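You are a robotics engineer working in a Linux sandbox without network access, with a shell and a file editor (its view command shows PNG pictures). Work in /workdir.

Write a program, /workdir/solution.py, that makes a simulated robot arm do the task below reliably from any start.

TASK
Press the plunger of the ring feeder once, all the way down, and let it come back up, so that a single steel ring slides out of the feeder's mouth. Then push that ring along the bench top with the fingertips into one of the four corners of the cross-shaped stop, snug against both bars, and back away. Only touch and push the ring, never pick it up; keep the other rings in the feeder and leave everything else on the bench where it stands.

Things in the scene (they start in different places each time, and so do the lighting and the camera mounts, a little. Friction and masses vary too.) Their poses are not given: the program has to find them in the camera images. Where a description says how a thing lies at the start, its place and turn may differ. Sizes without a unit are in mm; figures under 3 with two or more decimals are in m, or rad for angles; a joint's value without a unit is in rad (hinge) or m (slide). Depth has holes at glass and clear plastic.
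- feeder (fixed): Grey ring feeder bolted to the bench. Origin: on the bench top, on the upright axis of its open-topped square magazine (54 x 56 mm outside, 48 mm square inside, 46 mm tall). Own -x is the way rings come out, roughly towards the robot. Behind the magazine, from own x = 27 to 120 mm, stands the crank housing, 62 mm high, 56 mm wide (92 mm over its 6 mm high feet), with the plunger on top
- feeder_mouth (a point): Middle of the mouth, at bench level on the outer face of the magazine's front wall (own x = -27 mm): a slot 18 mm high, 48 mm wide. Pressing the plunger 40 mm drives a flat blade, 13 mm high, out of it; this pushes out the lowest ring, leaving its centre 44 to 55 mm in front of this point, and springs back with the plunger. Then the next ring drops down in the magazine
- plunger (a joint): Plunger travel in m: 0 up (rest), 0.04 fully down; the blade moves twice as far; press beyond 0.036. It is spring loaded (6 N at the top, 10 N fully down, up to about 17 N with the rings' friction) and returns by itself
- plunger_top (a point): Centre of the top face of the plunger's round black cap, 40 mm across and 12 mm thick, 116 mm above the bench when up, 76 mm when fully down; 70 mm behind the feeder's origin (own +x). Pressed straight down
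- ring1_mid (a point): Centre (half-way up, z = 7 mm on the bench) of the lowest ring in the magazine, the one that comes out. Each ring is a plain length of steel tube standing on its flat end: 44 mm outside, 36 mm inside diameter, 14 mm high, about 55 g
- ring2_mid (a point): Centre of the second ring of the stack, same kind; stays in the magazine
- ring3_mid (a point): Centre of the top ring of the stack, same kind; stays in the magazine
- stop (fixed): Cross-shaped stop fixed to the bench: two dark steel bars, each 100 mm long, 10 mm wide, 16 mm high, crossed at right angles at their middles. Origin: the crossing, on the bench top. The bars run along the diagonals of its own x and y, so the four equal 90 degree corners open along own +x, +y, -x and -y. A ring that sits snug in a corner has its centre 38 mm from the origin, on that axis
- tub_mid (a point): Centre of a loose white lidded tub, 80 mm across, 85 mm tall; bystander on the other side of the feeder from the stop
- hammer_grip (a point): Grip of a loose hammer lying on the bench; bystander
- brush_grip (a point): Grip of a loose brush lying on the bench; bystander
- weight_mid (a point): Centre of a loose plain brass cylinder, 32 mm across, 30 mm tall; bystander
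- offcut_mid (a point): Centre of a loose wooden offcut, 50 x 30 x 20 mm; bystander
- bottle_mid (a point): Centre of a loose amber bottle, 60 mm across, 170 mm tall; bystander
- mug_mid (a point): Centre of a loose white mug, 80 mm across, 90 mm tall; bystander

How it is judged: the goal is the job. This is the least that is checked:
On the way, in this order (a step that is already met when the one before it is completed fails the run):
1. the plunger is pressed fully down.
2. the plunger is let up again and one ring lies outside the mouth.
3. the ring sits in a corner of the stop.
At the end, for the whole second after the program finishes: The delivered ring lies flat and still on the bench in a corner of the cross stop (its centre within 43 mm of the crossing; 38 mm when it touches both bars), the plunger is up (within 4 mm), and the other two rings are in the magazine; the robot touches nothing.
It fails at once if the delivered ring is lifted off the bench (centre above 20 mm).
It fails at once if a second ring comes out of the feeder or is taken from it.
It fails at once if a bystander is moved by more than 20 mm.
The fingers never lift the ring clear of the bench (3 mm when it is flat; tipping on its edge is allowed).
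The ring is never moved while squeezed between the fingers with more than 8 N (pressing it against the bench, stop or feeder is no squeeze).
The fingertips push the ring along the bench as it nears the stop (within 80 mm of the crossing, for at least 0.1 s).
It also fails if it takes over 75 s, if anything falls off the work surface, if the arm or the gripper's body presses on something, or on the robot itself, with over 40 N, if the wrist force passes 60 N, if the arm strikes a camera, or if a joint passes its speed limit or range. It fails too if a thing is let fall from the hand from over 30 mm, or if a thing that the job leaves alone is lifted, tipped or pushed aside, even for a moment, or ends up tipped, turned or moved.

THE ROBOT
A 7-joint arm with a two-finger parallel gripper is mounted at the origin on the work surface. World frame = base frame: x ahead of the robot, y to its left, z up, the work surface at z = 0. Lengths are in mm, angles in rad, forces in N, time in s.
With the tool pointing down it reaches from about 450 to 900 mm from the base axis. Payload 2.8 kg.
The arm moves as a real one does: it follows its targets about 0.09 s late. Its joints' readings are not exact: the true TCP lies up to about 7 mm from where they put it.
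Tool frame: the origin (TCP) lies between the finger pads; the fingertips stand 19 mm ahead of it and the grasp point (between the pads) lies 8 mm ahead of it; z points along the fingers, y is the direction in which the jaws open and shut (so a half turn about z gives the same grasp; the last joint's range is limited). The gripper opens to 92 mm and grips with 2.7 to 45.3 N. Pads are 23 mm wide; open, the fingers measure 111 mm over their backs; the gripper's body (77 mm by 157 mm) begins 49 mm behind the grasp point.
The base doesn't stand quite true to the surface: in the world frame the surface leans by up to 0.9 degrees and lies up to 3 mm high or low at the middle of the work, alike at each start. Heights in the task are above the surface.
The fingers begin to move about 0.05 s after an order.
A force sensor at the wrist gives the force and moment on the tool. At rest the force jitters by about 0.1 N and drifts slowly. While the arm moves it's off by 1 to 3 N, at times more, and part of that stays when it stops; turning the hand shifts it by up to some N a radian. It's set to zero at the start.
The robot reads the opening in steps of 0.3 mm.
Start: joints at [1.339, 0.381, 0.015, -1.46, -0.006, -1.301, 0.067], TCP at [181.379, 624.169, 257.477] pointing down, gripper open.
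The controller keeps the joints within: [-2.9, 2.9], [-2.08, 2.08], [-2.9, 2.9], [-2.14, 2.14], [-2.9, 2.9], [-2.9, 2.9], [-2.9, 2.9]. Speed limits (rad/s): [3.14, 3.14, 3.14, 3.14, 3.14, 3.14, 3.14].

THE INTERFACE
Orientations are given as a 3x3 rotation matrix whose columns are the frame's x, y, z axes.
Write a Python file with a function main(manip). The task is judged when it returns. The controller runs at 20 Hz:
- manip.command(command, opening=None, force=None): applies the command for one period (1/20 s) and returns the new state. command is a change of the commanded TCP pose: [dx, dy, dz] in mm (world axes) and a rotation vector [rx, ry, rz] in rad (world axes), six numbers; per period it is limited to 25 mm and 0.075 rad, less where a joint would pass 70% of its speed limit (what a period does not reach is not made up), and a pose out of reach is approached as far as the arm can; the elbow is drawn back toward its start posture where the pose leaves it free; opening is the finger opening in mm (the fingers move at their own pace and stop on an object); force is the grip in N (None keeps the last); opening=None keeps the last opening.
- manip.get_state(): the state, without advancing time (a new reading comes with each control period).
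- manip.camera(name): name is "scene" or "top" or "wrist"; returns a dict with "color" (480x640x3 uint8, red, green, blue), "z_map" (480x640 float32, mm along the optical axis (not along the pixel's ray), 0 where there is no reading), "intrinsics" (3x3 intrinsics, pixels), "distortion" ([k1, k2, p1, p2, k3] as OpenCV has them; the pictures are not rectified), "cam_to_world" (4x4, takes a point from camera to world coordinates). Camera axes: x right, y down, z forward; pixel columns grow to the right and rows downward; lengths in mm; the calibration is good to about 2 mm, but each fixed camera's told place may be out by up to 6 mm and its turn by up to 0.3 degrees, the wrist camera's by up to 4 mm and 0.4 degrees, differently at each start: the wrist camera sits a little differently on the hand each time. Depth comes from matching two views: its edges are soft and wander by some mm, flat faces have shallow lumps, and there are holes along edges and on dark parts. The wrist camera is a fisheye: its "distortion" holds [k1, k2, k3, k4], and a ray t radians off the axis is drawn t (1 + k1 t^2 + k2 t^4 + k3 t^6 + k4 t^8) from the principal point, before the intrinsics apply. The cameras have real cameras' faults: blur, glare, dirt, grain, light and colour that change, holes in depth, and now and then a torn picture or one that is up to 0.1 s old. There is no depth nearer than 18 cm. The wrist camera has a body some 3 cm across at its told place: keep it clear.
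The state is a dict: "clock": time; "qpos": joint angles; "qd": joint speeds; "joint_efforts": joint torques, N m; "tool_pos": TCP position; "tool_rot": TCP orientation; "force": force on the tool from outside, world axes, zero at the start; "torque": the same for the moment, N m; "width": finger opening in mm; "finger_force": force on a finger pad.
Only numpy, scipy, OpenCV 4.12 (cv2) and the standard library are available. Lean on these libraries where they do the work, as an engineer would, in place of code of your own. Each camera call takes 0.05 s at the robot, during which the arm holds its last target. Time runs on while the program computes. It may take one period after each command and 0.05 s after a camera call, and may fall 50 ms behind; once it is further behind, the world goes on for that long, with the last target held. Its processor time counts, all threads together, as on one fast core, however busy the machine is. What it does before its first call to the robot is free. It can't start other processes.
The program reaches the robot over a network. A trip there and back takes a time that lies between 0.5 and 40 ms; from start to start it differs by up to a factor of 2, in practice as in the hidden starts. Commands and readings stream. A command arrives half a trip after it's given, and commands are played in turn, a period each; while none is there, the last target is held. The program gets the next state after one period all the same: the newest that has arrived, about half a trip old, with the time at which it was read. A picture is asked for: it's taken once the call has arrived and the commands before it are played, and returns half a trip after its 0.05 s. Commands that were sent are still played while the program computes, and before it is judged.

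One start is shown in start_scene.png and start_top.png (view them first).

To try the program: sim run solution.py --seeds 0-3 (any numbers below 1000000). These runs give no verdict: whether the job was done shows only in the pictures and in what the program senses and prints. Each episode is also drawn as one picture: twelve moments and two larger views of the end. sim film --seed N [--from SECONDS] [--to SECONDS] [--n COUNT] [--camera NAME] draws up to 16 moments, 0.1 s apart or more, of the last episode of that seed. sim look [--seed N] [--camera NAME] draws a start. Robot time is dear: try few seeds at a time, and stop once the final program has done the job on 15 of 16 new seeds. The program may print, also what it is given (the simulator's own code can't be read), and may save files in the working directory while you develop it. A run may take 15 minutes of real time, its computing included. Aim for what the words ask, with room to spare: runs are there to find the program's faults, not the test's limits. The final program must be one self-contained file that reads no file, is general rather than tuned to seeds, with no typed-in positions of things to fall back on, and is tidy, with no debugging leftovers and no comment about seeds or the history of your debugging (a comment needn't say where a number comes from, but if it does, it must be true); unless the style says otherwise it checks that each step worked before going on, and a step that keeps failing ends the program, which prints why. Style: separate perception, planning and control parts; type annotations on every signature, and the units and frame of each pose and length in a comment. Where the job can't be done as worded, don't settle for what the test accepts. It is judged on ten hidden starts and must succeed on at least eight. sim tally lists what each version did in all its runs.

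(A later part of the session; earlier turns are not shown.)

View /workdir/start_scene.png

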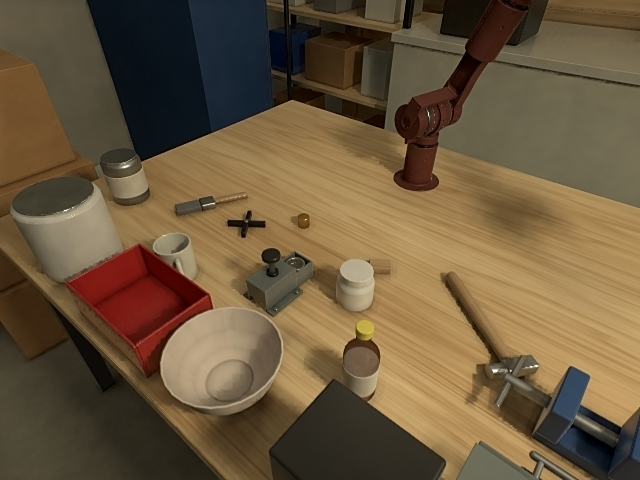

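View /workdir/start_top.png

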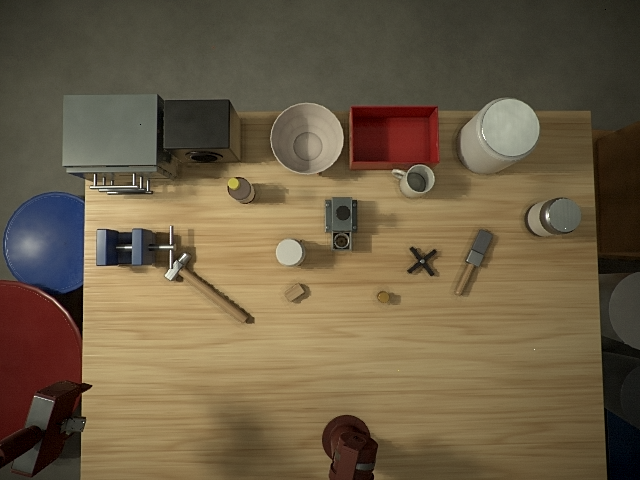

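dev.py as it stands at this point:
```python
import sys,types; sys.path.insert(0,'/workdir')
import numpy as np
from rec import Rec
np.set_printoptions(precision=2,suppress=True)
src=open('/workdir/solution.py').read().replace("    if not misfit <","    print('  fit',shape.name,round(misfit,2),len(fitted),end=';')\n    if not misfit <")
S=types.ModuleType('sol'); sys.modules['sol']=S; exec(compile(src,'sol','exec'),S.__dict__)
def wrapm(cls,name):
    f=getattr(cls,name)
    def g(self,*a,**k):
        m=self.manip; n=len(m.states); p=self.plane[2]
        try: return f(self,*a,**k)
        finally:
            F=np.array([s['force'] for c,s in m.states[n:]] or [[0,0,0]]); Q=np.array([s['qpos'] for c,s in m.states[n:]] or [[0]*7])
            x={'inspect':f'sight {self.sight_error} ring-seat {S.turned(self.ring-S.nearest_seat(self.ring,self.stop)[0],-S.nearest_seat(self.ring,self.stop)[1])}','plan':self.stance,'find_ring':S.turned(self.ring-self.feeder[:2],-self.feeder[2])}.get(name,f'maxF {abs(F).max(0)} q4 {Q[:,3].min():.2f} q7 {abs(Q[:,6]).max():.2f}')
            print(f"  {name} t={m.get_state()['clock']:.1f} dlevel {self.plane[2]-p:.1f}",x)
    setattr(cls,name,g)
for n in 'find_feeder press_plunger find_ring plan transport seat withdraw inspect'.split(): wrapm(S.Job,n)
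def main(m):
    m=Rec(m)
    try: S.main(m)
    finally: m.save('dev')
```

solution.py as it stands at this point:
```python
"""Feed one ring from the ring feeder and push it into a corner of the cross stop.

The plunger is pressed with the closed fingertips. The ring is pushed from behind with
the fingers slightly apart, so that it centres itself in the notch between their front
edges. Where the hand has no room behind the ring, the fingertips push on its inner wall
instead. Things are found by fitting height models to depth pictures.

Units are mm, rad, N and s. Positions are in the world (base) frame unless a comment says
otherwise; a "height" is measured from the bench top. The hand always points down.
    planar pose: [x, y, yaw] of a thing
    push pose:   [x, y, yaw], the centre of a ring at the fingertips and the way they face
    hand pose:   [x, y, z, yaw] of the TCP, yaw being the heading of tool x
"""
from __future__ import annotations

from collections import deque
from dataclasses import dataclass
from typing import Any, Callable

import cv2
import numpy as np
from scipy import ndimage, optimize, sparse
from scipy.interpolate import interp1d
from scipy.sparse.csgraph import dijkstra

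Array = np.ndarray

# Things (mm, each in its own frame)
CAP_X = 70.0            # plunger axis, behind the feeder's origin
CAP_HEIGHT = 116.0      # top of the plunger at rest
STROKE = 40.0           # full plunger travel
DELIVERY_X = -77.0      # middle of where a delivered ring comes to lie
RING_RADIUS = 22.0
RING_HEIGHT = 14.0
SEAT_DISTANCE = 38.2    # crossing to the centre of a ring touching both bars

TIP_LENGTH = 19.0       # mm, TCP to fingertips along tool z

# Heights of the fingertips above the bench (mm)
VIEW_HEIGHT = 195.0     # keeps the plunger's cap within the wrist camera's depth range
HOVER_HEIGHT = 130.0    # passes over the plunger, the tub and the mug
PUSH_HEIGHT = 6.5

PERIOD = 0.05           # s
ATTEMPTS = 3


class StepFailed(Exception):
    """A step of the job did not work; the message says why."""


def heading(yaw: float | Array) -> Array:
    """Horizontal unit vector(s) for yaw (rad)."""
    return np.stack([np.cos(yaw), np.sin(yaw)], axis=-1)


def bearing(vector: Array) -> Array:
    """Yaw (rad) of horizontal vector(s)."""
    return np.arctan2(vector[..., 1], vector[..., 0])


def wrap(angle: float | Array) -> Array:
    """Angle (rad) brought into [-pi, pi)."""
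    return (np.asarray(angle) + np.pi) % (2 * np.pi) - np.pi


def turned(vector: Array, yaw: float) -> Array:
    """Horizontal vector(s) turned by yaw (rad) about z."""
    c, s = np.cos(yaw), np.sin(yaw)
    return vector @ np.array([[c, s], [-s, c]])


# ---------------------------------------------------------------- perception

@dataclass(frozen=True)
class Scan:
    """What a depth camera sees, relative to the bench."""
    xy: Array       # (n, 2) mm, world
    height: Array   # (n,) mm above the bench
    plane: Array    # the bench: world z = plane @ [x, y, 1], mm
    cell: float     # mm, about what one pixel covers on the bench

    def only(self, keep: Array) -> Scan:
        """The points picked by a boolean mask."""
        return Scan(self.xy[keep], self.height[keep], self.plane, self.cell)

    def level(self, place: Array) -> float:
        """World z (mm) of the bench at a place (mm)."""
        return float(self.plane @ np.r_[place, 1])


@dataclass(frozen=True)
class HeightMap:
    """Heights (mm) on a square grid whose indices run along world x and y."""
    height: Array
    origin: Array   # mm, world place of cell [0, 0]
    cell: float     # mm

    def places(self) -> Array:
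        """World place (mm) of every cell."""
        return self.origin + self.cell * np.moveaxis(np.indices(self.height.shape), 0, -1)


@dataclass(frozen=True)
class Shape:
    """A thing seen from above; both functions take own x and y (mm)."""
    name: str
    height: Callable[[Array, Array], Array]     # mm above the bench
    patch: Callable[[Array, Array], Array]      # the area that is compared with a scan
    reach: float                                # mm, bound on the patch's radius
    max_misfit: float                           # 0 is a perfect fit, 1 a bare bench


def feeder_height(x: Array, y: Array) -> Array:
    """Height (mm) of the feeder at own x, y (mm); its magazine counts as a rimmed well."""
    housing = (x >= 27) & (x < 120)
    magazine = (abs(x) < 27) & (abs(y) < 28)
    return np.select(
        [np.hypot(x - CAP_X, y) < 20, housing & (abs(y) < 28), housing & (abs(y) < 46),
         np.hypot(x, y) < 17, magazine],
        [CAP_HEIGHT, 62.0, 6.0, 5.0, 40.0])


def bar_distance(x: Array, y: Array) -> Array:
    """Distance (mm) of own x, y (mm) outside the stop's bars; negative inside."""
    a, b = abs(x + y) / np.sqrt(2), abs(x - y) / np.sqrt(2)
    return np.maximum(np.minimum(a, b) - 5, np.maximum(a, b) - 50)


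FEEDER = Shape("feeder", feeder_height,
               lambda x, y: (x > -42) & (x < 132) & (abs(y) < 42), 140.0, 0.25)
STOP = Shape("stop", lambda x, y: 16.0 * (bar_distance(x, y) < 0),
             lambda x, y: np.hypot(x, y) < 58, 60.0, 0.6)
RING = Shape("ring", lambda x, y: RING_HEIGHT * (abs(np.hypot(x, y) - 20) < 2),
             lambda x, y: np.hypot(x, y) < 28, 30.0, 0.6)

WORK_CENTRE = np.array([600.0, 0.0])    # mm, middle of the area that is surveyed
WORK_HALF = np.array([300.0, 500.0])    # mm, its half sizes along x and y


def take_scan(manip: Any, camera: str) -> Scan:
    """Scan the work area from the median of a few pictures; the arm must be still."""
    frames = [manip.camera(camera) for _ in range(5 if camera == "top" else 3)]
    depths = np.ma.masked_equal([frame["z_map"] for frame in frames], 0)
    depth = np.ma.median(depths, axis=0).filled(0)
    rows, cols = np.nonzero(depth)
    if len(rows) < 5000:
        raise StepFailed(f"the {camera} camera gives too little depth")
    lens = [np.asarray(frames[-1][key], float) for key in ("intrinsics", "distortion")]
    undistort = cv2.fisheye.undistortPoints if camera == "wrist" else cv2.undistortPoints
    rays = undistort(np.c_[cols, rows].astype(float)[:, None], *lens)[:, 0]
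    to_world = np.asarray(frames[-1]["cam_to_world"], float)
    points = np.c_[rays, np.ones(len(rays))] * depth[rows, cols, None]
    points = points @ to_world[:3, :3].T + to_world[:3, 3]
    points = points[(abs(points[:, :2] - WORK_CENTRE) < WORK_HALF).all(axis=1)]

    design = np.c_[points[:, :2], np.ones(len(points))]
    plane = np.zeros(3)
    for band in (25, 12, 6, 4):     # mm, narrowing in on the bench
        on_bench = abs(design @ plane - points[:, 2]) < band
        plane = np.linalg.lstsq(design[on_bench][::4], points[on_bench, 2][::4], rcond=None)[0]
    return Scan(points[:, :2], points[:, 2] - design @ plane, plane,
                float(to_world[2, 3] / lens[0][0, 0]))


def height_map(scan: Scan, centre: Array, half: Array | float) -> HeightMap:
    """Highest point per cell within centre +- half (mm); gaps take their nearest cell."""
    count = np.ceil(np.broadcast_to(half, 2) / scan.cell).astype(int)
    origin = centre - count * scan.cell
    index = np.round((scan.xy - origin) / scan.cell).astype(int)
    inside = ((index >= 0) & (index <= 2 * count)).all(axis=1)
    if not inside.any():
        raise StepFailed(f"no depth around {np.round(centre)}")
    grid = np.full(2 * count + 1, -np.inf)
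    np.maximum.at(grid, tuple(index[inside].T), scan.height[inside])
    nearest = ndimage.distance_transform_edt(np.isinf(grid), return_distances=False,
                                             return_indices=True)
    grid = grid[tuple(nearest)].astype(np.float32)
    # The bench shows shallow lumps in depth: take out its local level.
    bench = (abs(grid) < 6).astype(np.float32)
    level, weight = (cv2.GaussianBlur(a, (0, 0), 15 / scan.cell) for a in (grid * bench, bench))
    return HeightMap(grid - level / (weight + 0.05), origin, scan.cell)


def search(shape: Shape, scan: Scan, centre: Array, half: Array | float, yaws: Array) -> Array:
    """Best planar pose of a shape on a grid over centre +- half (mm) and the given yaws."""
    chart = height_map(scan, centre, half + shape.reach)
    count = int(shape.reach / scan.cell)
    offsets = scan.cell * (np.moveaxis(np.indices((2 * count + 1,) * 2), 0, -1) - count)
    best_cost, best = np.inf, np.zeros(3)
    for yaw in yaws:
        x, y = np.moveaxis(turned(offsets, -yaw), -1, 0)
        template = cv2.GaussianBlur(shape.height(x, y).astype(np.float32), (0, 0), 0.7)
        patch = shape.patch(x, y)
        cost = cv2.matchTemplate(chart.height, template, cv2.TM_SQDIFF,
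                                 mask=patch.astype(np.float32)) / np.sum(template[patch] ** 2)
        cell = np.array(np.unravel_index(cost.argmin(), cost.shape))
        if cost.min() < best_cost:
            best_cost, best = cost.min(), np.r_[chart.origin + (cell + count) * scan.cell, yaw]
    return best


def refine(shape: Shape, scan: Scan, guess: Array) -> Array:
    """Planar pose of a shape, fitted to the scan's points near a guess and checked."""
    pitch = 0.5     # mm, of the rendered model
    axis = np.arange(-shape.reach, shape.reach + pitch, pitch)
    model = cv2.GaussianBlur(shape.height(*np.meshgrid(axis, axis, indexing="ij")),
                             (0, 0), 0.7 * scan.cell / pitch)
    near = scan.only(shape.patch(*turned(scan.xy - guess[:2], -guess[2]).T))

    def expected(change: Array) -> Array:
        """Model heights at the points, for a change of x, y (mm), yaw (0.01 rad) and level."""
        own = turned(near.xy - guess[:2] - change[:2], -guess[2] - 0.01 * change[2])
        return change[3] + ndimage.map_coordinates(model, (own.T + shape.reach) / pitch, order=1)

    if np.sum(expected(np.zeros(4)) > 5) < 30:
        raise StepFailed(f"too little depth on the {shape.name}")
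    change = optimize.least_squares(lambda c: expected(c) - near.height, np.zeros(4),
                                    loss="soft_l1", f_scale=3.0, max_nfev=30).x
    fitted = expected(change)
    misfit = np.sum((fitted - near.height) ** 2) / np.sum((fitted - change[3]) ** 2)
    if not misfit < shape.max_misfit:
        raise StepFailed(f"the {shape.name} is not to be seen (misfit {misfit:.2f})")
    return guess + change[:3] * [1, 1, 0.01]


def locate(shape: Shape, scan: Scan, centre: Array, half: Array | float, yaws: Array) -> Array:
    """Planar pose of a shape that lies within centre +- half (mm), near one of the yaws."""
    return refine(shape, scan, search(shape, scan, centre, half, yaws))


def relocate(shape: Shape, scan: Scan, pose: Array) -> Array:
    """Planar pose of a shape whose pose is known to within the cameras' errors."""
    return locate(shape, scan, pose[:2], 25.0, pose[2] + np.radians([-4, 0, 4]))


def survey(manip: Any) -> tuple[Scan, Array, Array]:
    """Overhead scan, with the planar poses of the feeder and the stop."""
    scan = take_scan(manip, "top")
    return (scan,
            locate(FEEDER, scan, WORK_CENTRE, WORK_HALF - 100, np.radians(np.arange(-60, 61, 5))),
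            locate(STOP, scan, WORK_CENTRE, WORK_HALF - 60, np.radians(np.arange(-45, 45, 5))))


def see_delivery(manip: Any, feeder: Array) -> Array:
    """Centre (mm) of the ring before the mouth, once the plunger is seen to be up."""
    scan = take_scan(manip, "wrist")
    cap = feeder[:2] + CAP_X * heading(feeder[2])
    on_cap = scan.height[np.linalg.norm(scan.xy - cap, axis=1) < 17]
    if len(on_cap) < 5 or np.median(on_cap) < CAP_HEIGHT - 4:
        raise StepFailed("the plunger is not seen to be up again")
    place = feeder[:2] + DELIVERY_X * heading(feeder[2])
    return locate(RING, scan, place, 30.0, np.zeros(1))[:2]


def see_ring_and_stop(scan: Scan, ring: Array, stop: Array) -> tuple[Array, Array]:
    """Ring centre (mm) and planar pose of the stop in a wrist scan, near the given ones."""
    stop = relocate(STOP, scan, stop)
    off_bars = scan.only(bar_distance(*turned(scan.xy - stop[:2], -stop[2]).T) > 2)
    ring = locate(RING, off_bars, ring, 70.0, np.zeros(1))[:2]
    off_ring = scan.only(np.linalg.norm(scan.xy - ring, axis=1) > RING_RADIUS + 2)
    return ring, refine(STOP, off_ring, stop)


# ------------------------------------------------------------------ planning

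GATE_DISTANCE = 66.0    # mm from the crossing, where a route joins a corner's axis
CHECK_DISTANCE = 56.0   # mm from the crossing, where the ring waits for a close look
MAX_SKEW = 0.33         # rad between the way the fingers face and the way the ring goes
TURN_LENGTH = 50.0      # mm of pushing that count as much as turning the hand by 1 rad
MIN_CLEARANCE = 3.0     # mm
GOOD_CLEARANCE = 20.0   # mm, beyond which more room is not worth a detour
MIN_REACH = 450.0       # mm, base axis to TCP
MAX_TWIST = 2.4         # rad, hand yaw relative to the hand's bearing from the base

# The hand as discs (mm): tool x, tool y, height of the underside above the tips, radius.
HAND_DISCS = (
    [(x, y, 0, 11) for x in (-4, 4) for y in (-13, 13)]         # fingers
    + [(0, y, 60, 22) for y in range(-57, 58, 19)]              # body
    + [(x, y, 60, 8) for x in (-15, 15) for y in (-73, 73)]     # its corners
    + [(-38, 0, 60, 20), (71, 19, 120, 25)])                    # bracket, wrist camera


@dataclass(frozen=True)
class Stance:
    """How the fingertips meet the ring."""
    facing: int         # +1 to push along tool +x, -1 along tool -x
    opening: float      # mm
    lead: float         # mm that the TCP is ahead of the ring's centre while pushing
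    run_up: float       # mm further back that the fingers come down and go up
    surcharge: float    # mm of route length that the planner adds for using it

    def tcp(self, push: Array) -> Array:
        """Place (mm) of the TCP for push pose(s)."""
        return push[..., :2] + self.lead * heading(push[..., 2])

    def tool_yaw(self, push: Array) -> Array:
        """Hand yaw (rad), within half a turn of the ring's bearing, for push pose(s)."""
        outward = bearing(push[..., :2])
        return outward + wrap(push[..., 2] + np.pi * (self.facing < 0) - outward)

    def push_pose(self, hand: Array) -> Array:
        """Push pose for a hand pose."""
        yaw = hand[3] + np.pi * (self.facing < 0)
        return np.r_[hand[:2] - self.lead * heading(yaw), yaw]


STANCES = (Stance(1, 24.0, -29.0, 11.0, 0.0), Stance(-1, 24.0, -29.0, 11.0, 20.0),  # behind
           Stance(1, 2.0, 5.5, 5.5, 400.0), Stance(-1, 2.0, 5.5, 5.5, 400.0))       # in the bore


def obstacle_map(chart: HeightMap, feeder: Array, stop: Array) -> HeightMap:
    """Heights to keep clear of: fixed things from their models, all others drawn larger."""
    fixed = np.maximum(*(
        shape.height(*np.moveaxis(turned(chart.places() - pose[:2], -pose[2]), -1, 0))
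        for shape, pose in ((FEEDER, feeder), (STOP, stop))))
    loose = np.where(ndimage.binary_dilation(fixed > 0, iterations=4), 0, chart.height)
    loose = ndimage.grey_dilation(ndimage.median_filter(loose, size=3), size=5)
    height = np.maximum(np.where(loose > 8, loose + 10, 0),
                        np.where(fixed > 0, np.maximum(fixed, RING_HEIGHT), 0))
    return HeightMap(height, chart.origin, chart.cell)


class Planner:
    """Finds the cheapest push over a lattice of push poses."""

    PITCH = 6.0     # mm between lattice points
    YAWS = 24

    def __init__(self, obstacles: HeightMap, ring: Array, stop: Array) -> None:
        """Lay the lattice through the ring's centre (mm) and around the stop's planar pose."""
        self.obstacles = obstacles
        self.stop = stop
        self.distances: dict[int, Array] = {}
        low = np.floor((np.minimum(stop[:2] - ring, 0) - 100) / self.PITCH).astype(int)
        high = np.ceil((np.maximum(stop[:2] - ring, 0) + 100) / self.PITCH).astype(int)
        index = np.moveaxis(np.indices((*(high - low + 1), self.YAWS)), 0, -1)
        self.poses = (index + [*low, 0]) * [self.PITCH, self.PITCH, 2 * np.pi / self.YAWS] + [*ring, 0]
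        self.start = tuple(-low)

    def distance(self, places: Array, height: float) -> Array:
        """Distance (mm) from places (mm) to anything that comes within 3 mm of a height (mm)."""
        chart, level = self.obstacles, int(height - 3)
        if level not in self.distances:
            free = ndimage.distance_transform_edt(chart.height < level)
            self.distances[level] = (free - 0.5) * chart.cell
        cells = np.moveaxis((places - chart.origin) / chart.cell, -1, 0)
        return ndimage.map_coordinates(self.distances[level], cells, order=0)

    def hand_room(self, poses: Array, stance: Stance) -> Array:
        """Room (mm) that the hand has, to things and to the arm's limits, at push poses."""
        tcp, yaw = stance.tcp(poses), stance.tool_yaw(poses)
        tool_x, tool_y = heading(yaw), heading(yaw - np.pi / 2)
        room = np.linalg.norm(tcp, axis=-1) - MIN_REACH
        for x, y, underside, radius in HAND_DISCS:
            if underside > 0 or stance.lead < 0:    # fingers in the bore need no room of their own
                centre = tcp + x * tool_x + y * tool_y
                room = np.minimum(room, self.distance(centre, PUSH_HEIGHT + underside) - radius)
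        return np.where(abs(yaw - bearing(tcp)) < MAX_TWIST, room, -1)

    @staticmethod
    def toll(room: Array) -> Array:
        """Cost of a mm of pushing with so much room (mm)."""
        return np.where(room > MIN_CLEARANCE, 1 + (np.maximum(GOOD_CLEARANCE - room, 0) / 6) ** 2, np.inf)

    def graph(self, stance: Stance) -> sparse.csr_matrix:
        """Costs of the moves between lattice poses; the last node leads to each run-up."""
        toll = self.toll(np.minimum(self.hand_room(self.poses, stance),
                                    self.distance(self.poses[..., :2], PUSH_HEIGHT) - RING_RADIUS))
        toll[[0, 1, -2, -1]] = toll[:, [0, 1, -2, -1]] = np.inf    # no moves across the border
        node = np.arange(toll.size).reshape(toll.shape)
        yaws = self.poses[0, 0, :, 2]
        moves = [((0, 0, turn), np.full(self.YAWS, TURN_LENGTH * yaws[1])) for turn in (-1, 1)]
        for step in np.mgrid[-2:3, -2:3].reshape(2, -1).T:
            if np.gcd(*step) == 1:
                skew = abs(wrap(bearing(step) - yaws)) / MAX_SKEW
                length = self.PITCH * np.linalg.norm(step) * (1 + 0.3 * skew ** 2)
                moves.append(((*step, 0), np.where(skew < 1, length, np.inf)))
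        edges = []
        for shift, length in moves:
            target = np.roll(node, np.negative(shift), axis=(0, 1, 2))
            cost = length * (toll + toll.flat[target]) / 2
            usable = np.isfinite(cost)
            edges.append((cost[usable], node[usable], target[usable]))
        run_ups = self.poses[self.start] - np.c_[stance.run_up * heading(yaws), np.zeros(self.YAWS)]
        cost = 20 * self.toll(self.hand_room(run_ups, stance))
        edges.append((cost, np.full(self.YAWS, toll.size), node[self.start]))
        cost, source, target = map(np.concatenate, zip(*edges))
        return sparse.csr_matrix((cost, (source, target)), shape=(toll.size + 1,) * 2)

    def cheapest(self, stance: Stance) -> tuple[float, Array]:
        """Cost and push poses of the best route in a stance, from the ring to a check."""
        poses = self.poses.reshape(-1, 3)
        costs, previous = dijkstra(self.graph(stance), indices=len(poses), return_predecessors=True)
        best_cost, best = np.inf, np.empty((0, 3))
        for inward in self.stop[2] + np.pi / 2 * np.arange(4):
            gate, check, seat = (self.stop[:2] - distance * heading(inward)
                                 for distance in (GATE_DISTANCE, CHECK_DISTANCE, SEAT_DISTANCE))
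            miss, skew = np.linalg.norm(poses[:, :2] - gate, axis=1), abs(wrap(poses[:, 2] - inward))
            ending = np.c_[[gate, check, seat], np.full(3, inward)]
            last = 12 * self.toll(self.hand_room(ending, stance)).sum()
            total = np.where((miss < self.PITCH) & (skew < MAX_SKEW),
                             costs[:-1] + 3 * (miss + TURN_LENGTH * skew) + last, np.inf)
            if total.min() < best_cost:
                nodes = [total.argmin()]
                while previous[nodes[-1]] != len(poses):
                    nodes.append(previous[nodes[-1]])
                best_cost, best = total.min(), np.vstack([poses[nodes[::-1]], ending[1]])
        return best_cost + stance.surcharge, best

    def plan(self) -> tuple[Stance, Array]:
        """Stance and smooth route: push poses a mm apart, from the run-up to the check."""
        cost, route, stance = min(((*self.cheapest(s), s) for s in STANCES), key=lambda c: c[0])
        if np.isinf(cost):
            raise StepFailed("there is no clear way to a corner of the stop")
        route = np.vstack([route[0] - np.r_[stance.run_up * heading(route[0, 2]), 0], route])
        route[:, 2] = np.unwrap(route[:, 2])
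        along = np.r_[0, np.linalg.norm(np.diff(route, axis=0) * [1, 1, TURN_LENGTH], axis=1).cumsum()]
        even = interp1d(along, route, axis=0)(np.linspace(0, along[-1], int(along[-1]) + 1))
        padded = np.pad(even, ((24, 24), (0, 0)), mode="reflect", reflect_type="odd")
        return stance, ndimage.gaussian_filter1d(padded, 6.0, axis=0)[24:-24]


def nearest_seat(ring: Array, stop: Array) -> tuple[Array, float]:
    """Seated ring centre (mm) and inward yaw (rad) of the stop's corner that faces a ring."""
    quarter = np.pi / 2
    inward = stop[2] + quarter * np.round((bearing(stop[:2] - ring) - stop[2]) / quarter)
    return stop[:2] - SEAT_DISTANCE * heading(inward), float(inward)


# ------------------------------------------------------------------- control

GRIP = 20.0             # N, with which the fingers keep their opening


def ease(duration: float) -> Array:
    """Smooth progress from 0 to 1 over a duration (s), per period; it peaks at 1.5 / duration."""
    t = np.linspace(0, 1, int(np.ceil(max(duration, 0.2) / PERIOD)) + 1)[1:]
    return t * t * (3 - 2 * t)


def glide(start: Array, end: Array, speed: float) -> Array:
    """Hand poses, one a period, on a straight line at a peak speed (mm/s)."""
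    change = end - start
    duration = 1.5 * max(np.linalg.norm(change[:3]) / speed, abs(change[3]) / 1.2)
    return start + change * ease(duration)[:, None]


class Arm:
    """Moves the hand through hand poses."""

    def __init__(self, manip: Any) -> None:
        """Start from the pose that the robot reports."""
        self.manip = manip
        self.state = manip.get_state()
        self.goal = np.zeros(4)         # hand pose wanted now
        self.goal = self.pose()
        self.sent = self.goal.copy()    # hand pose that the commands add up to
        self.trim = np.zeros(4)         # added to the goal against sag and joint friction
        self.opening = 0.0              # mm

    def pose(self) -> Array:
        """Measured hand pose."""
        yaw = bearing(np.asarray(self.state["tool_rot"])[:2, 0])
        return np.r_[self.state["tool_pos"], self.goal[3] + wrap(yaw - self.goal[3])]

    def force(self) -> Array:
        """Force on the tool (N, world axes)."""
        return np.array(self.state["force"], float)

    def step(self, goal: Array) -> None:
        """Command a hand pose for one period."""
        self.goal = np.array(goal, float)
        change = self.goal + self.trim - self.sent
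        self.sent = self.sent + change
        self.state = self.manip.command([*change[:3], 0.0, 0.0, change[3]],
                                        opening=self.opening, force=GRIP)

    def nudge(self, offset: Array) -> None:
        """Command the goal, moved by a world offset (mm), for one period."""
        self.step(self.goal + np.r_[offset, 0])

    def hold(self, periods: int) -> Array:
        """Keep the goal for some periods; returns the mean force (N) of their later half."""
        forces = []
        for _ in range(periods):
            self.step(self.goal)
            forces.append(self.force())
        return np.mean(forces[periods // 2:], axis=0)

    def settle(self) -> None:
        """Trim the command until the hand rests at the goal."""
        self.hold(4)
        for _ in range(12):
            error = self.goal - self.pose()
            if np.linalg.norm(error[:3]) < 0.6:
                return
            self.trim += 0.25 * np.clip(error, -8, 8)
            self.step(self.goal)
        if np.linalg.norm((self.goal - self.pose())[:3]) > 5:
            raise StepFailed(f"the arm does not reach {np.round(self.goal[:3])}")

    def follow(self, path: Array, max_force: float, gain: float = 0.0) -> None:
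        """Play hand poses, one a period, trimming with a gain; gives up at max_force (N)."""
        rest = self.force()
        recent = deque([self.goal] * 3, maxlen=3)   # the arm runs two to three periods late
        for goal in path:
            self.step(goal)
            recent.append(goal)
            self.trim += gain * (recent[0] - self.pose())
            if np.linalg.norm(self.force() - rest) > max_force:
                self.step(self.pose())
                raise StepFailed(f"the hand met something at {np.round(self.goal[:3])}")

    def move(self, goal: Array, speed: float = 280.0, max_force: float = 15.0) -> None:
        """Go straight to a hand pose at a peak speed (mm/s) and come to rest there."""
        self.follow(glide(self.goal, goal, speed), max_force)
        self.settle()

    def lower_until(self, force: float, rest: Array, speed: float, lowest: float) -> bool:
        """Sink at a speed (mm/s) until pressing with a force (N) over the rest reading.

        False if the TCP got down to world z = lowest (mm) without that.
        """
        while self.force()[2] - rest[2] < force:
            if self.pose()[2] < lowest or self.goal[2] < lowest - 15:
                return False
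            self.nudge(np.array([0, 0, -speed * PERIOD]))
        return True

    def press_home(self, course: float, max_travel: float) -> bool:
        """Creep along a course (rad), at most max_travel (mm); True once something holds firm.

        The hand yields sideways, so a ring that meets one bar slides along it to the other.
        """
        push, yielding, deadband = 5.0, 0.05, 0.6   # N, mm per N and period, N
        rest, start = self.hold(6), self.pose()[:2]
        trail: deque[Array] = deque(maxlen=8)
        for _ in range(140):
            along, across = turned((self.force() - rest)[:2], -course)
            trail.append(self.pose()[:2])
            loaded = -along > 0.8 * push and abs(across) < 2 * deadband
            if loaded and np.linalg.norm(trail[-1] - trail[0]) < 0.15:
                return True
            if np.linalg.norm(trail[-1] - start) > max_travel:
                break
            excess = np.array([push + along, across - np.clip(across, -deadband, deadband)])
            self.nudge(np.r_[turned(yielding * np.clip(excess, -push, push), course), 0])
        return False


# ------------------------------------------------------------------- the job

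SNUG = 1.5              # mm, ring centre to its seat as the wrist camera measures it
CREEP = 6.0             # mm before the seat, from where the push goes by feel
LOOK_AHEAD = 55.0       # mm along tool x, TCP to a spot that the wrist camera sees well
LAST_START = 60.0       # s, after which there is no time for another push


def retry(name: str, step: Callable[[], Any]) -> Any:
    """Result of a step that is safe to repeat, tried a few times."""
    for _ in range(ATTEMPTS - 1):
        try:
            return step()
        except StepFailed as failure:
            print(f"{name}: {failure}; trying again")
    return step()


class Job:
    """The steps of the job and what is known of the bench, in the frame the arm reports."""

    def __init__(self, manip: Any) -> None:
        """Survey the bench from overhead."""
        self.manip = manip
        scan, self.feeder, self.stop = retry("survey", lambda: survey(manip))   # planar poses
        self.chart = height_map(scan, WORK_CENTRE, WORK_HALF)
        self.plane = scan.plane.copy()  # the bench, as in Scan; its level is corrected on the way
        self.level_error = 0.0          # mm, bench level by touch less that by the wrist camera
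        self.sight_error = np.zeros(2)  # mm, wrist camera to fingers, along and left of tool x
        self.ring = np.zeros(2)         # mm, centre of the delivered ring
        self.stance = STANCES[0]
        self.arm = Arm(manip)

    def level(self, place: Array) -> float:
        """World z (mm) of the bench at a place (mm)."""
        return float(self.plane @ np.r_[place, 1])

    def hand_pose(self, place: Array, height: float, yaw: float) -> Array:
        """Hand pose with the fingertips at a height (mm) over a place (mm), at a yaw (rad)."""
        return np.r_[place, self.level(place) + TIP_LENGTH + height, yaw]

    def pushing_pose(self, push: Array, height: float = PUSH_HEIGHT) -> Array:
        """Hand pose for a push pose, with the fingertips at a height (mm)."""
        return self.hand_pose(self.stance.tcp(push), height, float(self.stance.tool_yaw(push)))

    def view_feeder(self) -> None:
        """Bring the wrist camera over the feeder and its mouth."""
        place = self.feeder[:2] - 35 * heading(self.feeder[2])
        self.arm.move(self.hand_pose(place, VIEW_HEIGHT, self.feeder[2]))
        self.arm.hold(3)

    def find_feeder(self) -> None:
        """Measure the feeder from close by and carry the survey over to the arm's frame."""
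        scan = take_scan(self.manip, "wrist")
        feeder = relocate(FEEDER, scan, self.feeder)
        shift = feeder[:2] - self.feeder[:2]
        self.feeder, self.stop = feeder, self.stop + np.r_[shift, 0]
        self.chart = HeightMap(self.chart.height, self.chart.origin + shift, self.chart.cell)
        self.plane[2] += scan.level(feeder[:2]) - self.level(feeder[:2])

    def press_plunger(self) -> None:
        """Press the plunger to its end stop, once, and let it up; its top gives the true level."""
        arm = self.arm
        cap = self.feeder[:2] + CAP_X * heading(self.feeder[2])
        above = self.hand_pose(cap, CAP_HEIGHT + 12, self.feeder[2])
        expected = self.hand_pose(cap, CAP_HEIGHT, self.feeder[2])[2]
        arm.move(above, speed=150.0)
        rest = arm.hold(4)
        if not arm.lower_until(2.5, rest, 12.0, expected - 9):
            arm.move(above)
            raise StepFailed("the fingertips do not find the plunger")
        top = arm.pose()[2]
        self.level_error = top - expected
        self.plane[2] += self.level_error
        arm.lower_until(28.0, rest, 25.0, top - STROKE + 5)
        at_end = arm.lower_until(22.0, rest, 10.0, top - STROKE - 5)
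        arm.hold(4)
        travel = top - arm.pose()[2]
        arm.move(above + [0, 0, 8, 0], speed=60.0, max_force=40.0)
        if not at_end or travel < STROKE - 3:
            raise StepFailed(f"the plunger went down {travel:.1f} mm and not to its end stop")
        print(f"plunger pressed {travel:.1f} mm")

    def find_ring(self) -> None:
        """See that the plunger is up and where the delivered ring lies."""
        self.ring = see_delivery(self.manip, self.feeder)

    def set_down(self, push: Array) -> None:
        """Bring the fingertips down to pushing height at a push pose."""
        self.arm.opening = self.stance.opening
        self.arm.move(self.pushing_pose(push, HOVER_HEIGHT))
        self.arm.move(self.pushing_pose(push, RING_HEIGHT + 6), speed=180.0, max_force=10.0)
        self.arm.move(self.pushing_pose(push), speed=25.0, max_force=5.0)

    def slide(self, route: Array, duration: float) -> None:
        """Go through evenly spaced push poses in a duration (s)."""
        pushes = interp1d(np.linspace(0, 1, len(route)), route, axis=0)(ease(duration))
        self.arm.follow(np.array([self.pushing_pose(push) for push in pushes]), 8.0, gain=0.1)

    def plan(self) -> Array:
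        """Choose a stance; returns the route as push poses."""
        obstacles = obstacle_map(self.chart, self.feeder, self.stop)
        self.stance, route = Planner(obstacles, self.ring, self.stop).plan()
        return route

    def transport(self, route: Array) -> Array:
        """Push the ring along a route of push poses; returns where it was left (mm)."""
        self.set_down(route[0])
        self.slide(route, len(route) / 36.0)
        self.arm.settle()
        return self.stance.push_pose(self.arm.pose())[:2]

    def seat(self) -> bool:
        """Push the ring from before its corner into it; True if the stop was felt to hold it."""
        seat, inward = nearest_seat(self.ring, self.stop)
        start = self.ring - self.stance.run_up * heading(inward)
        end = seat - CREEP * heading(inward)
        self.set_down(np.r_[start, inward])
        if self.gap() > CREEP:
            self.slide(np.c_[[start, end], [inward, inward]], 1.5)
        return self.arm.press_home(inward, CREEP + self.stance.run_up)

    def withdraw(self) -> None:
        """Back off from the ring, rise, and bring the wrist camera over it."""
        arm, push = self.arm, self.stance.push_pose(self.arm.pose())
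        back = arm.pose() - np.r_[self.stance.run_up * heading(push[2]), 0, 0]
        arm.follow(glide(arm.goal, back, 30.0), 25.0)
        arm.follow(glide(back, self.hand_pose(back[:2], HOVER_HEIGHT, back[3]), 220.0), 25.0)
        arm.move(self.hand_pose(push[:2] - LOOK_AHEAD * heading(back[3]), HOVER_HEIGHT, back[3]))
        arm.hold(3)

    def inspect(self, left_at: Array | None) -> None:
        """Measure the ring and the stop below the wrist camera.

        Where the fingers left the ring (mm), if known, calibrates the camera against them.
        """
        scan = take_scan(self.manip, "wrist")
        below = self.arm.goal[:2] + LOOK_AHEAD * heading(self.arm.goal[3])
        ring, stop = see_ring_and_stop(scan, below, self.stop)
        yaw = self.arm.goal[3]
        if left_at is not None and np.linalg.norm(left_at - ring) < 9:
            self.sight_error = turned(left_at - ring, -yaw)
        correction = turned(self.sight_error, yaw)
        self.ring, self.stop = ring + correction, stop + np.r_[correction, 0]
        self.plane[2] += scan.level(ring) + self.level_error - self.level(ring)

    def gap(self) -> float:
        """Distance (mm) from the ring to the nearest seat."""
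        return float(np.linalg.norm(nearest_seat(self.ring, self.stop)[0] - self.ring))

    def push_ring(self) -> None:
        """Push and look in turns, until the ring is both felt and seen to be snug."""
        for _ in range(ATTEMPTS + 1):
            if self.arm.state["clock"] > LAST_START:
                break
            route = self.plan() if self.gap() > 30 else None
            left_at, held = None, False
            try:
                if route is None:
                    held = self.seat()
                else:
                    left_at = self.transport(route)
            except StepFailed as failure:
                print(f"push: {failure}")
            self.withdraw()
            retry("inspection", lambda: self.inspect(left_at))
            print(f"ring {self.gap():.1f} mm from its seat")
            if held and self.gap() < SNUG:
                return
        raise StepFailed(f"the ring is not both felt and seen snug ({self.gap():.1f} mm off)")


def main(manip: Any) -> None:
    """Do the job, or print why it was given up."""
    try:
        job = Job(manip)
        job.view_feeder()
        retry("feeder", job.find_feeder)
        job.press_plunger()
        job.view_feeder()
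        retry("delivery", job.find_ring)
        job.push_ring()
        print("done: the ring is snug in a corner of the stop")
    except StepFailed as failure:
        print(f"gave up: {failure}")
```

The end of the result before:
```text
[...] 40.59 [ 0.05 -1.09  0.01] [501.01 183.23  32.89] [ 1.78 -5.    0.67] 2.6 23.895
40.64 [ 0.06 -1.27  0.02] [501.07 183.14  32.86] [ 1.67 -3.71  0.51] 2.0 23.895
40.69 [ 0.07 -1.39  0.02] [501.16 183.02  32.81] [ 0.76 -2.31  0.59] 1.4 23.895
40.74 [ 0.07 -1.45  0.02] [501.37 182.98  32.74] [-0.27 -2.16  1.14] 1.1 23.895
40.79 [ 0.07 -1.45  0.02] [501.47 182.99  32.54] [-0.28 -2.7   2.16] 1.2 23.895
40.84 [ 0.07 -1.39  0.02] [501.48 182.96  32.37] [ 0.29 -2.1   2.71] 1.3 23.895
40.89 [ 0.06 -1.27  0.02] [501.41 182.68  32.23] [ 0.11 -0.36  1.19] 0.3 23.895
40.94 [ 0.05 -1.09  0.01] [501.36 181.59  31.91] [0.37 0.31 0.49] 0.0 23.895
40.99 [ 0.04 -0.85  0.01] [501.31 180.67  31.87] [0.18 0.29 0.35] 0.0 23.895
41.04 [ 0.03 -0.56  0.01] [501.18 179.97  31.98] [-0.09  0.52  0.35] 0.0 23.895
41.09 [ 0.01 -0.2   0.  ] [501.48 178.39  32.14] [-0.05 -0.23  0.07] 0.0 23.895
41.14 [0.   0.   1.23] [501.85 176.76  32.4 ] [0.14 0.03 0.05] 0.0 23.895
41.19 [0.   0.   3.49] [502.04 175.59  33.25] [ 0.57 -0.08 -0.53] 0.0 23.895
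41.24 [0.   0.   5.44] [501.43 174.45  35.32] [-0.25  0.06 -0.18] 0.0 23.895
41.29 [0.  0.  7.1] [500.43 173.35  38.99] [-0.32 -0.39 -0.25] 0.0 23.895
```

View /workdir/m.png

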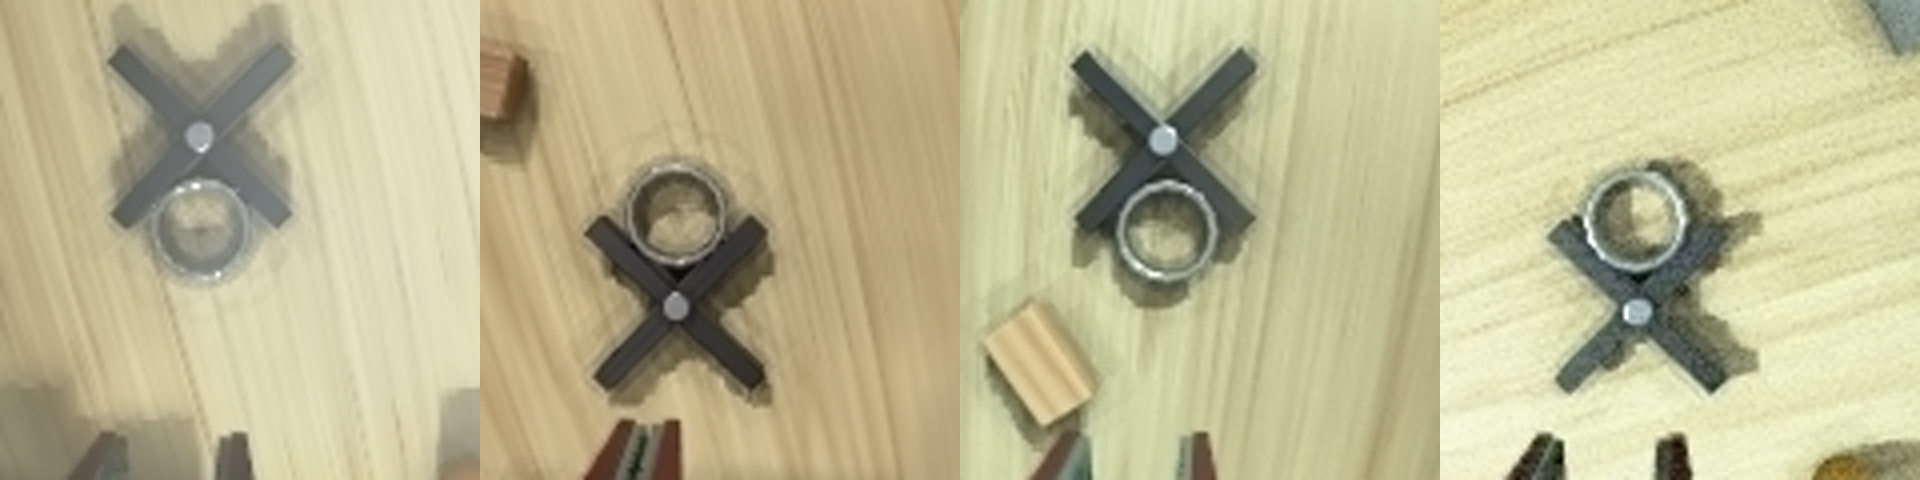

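```bash
cd /workdir; python3 - <<'E'
s=open('solution.py').read()
def rep(a,b):
    global s
    assert s.count(a)==1,(a,s.count(a))
    s=s.replace(a,b)
def cut(a,b,new):
    global s
    i=s.index(a); j=s.index(b,i); s=s[:i]+new+s[j:]
cut("def see_delivery","def see_ring_and_stop",'''def plunger_is_up(scan: Scan, feeder: Array) -> bool:
    """Whether a scan shows the cap at its rest height on a feeder at a planar pose."""
    cap = feeder[:2] + CAP_X * heading(feeder[2])
    on_cap = scan.height[np.linalg.norm(scan.xy - cap, axis=1) < 17]
    return len(on_cap) >= 5 and bool(np.median(on_cap) > CAP_HEIGHT - 4)


def see_delivery(scan: Scan, feeder: Array) -> Array:
    """Centre (mm) of the ring before the mouth of a feeder, which must hold the other two."""
    on_stack = scan.height[np.linalg.norm(scan.xy - feeder[:2], axis=1) < RING_RADIUS - 1]
    if np.sum(on_stack > 1.5 * RING_HEIGHT) < 10:
        raise StepFailed("the other two rings are not to be seen in the magazine")
    place = feeder[:2] + DELIVERY_X * heading(feeder[2])
    return locate(RING, scan, place, 30.0, np.zeros(1))[:2]


''')
cut("def obstacle_map","class Planner",'''class Obstacles:
    """What to keep clear of: the fixed things from their models, all others drawn larger."""

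    def __init__(self, chart: HeightMap, feeder: Array, stop: Array) -> None:
        """Take the surveyed heights and the planar poses of the fixed things."""
        fixed = np.maximum(*(
            shape.height(*np.moveaxis(turned(chart.places() - pose[:2], -pose[2]), -1, 0))
            for shape, pose in ((FEEDER, feeder), (STOP, stop))))
        loose = np.where(ndimage.binary_dilation(fixed > 0, iterations=4), 0, chart.height)
        loose = ndimage.grey_dilation(ndimage.median_filter(loose, size=3), size=5)
        height = np.maximum(np.where(loose > 8, loose + 10, 0),
                            np.where(fixed > 0, np.maximum(fixed, RING_HEIGHT), 0))
        self.chart = HeightMap(height, chart.origin, chart.cell)
        self.distances: dict[int, Array] = {}

    def distance(self, places: Array, height: float) -> Array:
        """Distance (mm) from places (mm) to anything that comes within 3 mm of a height (mm)."""
        chart, level = self.chart, int(height - 3)
        if level not in self.distances:
            free = ndimage.distance_transform_edt(chart.height < level)
            self.distances[level] = (free - 0.5) * chart.cell
        cells = np.moveaxis((places - chart.origin) / chart.cell, -1, 0)
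        return ndimage.map_coordinates(self.distances[level], cells, order=0)

    def room(self, discs: list[Disc], tcp: Array, yaw: Array, tip_height: float) -> Array:
        """Least room (mm) of hand discs, for TCP places (mm), yaws (rad) and a tip height (mm)."""
        tool_x, tool_y = heading(yaw), heading(yaw - np.pi / 2)
        return np.min([self.distance(tcp + x * tool_x + y * tool_y, tip_height + underside) - radius
                       for x, y, underside, radius in discs], axis=0)


def pressing_yaw(obstacles: Obstacles, feeder: Array) -> float:
    """Hand yaw (rad) that keeps the hand's body clear of tall things while it presses."""
    yaws = feeder[2] + np.radians([0, 30, -30, 60, -60, 90, -90])
    cap = feeder[:2] + CAP_X * heading(feeder[2])
    room = obstacles.room(BODY_DISCS, cap, yaws, CAP_HEIGHT - STROKE)
    if room.max() < MIN_CLEARANCE:
        raise StepFailed("there is no room for the hand over the plunger")
    return float(yaws[np.minimum(room, 2 * GOOD_CLEARANCE).argmax()])


''')
cut("HAND_DISCS = (","@dataclass(frozen=True)\nclass Stance",'''Disc = tuple[float, float, float, float]
FINGER_DISCS = [(x, y, 0, 11) for x in (-4, 4) for y in (-13, 13)]
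BODY_DISCS = ([(0, y, 60, 22) for y in range(-57, 58, 19)]              # body
              + [(x, y, 60, 8) for x in (-15, 15) for y in (-73, 73)]   # its corners
              + [(-38, 0, 60, 20), (71, 19, 120, 25)])                  # bracket, wrist camera


''')
rep("def __init__(self, obstacles: HeightMap,","def __init__(self, obstacles: Obstacles,")
rep("        self.stop = stop\n        self.distances: dict[int, Array] = {}\n","        self.stop = stop\n")
i=s.index("class Planner"); a=s.index("    def distance",i); b=s.index("    @staticmethod",a)
s=s[:a]+'''    def hand_room(self, poses: Array, stance: Stance) -> Array:
        """Room (mm) that the hand has, to things and to the arm's limits, at push poses."""
        tcp, yaw = stance.tcp(poses), stance.tool_yaw(poses)
        discs = BODY_DISCS + FINGER_DISCS if stance.lead < 0 else BODY_DISCS
        room = np.minimum(self.obstacles.room(discs, tcp, yaw, PUSH_HEIGHT),
                          np.linalg.norm(tcp, axis=-1) - MIN_REACH)
        return np.where(abs(yaw - bearing(tcp)) < MAX_TWIST, room, -1)

'''+s[b:]
cut("        toll = self.toll(np.minimum(","        toll[[0",'''        ring_room = self.obstacles.distance(self.poses[..., :2], PUSH_HEIGHT) - RING_RADIUS
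        toll = self.toll(np.minimum(self.hand_room(self.poses, stance), ring_room))
''')
rep("""        push, yielding, deadband = 5.0, 0.05, 0.6   # N, mm per N and period, N
""","""        push, deadband = 5.0, 0.6           # N
        yielding = np.array([0.05, 0.1])    # mm per N and period, along and across
""")
rep("range(140)","range(120)")
rep("""            self.nudge(np.r_[turned(yielding * np.clip(excess, -push, push), course), 0])""","""            self.nudge(np.r_[turned(np.clip(yielding * excess, -0.25, 0.25), course), 0])""")
rep("LAST_START = 60.0 ","LAST_START = 57.0 ")
cut("def retry(","class Job",'''def retry(step: Callable[[], Any], between: Callable[[], Any]) -> Any:
    """Result of a step that is safe to repeat, tried a few times with something done between."""
    for _ in range(ATTEMPTS - 1):
        try:
            return step()
        except StepFailed as failure:
            print(f"{failure}; trying again")
            between()
    return step()


''')
rep('''        scan, self.feeder, self.stop = retry("survey", lambda: survey(manip))   # planar poses
''','''        self.arm = Arm(manip)
        scan, feeder, stop = retry(lambda: survey(manip), lambda: self.arm.hold(10))
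        self.feeder, self.stop = feeder, stop   # planar poses
''')
rep("        self.stance = STANCES[0]\n        self.arm = Arm(manip)\n","        self.plunger_felt_up = False\n        self.stance = STANCES[0]\n")
rep('''    def view_feeder(self)''','''    def look(self, measure: Callable[[Scan], None]) -> None:
        """Measure on a wrist scan; if that fails, try again from a little to the side."""
        def step_aside() -> None:
            """Move the hand along tool y."""
            self.arm.move(self.arm.goal + np.r_[18 * heading(self.arm.goal[3] - np.pi / 2), 0, 0])

        def scan_and_measure() -> None:
            """Let the hand come to rest first, as a picture may be 0.1 s old."""
            self.arm.hold(3)
            measure(take_scan(self.manip, "wrist"))

        retry(scan_and_measure, step_aside)

    def view_feeder(self)''')
rep("VIEW_HEIGHT, self.feeder[2]))\n        self.arm.hold(3)\n","VIEW_HEIGHT, self.feeder[2]))\n")
rep("HOVER_HEIGHT, back[3]))\n        arm.hold(3)\n","HOVER_HEIGHT, back[3]))\n")
rep("def find_feeder(self)","def find_feeder(self, scan: Scan)")
rep('''        scan = take_scan(self.manip, "wrist")
        feeder = relocate''','''        feeder = relocate''')
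cut("        above = self.hand_pose(cap, CAP_HEIGHT + 12","        rest = arm.hold(4)",'''        yaw = pressing_yaw(Obstacles(self.chart, self.feeder, self.stop), self.feeder)
        above = self.hand_pose(cap, CAP_HEIGHT + 12, yaw)
        expected = self.hand_pose(cap, CAP_HEIGHT, yaw)[2]
        if yaw != self.feeder[2]:
            arm.move(self.hand_pose(cap, VIEW_HEIGHT, yaw))
        arm.move(above, speed=150.0)
''')
rep("        arm.move(above + [0, 0, 8, 0], speed=60.0, max_force=40.0)\n","""        arm.move(self.hand_pose(cap, CAP_HEIGHT - 2.5, yaw), speed=60.0, max_force=45.0)
        self.plunger_felt_up = arm.hold(2)[2] - rest[2] > 2.5
        arm.follow(glide(arm.goal, self.hand_pose(cap, CAP_HEIGHT + 30, yaw), 120.0), 15.0)
""")
cut("    def find_ring","    def set_down",'''    def find_ring(self, scan: Scan) -> None:
        """Make sure that the plunger is up, and see where the delivered ring lies."""
        if not (self.plunger_felt_up or plunger_is_up(scan, self.feeder)):
            raise StepFailed("the plunger is neither felt nor seen to be up again")
        self.ring = see_delivery(scan, self.feeder)

''')
rep("obstacle_map(self.chart","Obstacles(self.chart")
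rep("def inspect(self, left_at","def inspect(self, scan: Scan, left_at")
rep('''        scan = take_scan(self.manip, "wrist")
        below''','''        below''')
rep('retry("inspection", lambda: self.inspect(left_at))','self.look(lambda scan: self.inspect(scan, left_at))')
rep('retry("feeder", job.find_feeder)','job.look(job.find_feeder)')
rep('retry("delivery", job.find_ring)','job.look(job.find_ring)')
open('solution.py','w').write(s)
s=open('dev.py').read()
rep("'find_ring':S.turned(self.ring-self.feeder[:2],-self.feeder[2])","'find_ring':(S.turned(self.ring-self.feeder[:2],-self.feeder[2]),self.plunger_felt_up)")
open('dev.py','w').write(s)
E
cat > t6.py <<'E'
import solution as S, pickle, numpy as np, glob, itertools
np.set_printoptions(precision=1,suppress=True)
class M:
    def __init__(s,f): s.f=itertools.cycle(f)
    def camera(s,n): return next(s.f)
for n,(sc,F,T) in pickle.load(open('sv.pkl','rb')):
    o=S.Obstacles(S.height_map(sc,S.WORK_CENTRE,S.WORK_HALF),F,T); cap=F[:2]+70*S.heading(F[2])
    print(n,round(S.pressing_yaw(o,F)-F[2],2),o.room(S.BODY_DISCS,cap,F[2]+np.radians([0,30,-30,60,-60,90,-90]),76), S.Planner(o,F[:2]-76*S.heading(F[2]),T).plan()[0])
for f in sorted(glob.glob('data/dev*')):
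    st,fr=pickle.load(open(f,'rb')); fr=[x[2] for x in fr]
    _,F,T=S.survey(M(fr[:5])); a=S.take_scan(M(fr[5:8]),'wrist'); F=S.relocate(S.FEEDER,a,F); b=S.take_scan(M(fr[8:11]),'wrist')
    for sc in (a,b):
        h=sc.height[np.linalg.norm(sc.xy-F[:2],axis=1)<21]; print(len(h),(h>21).sum(),np.percentile(h,[50,70,85,95]),S.plunger_is_up(sc,F),end=' | ')
    print()
E
python3 t6.py
```

```text
10: 0.0 [155.4 158.2 157.8 189.6 183.3 215.2 178.4] Stance(facing=1, opening=24.0, lead=-29.0, run_up=11.0, surcharge=0.0)
11: 0.0 [194.1 196.  198.8 219.2 222.4 242.7 215.7] Stance(facing=1, opening=24.0, lead=-29.0, run_up=11.0, surcharge=0.0)
12: 0.0 [167.6 194.9 161.6 221.5 165.1 190.5 190.5] Stance(facing=1, opening=24.0, lead=-29.0, run_up=11.0, surcharge=0.0)
13: 0.0 [164.1 165.4 168.8 191.  190.9 221.1 186.2] Stance(facing=1, opening=24.0, lead=-29.0, run_up=11.0, surcharge=0.0)
14: 0.0 [210.5 214.4 212.6 241.  237.2 267.9 231.2] Stance(facing=1, opening=24.0, lead=-29.0, run_up=11.0, surcharge=0.0)
15: 0.0 [157.9 161.4 160.3 187.7 186.3 215.3 181.2] Stance(facing=1, opening=24.0, lead=-29.0, run_up=11.0, surcharge=0.0)
16: 0.0 [ 56.9  75.2  58.1 109.8  83.7 114.9  83.5] Stance(facing=-1, opening=24.0, lead=-29.0, run_up=11.0, surcharge=20.0)
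17: 0.0 [ 86.1 112.9  84.9 143.   97.4 131.9 114. ] Stance(facing=1, opening=24.0, lead=-29.0, run_up=11.0, surcharge=0.0)
18: 0.0 [111.3 121.4 112.1 153.4 139.  170.4 134.2] Stance(facing=1, opening=24.0, lead=-29.0, run_up=11.0, surcharge=0.0)
19: 0.0 [186.5 187.6 197.  210.4 213.8 244.3 211.7] Stance(facing=1, opening=24.0, lead=-29.0, run_up=11.0, surcharge=0.0)
20: 0.0 [130.8 157.9 128.4 186.9 132.8 162.5 156. ] Stance(facing=1, opening=24.0, lead=-29.0, run_up=11.0, surcharge=0.0)
21: 0.0 [ 85.   93.9  86.4 127.6 114.6 144.  109.9] Stance(facing=-1, opening=2.0, lead=5.5, run_up=5.5, surcharge=400.0)
22: 0.0 [118.2 133.6 117.  170.6 136.2 170.7 142.7] Stance(facing=1, opening=24.0, lead=-29.0, run_up=11.0, surcharge=0.0)
23: 0.0 [124.2 136.3 127.2 169.5 149.3 182.6 150.8] Stance(facing=1, opening=24.0, lead=-29.0, run_up=11.0, surcharge=0.0)
24: 0.0 [143.2 167.  139.8 197.9 148.  181.4 167.6] Stance(facing=1, opening=24.0, lead=-29.0, run_up=11.0, surcharge=0.0)
25: 0.0 [147.3 157.3 149.1 186.8 171.9 204.7 170.1] Stance(facing=1, opening=24.0, lead=-29.0, run_up=11.0, surcharge=0.0)
26: 0.0 [160.  170.5 161.6 202.7 183.8 218.4 185.3] Stance(facing=1, opening=2.0, lead=5.5, run_up=5.5, surcharge=400.0)
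27: 0.0 [156.7 174.6 156.1 207.4 169.4 205.2 181.2] Stance(facing=1, opening=24.0, lead=-29.0, run_up=11.0, surcharge=0.0)
28: 0.0 [131.8 139.7 135.8 169.9 163.1 191.7 156.2] Stance(facing=-1, opening=24.0, lead=-29.0, run_up=11.0, surcharge=20.0)
29: 0.0 [128.2 162.6 113.5 172.  116.1 136.5 136.5] Stance(facing=-1, opening=24.0, lead=-29.0, run_up=11.0, surcharge=20.0)
326 141 [10.5 37.7 41.2 41.9] True | 314 99 [ 4.5 21.8 26.8 27.9] True | 
341 134 [ 2.6 34.5 41.1 42. ] True | 326 99 [ 4.9 21.  26.5 28. ] True | 
336 143 [ 2.8 37.8 41.4 42.1] True | 316 96 [ 3.6 21.2 26.5 28.1] True | 
358 155 [10.1 38.5 41.3 42.1] True | 325 103 [ 8.5 23.1 26.8 28.1] True |
```

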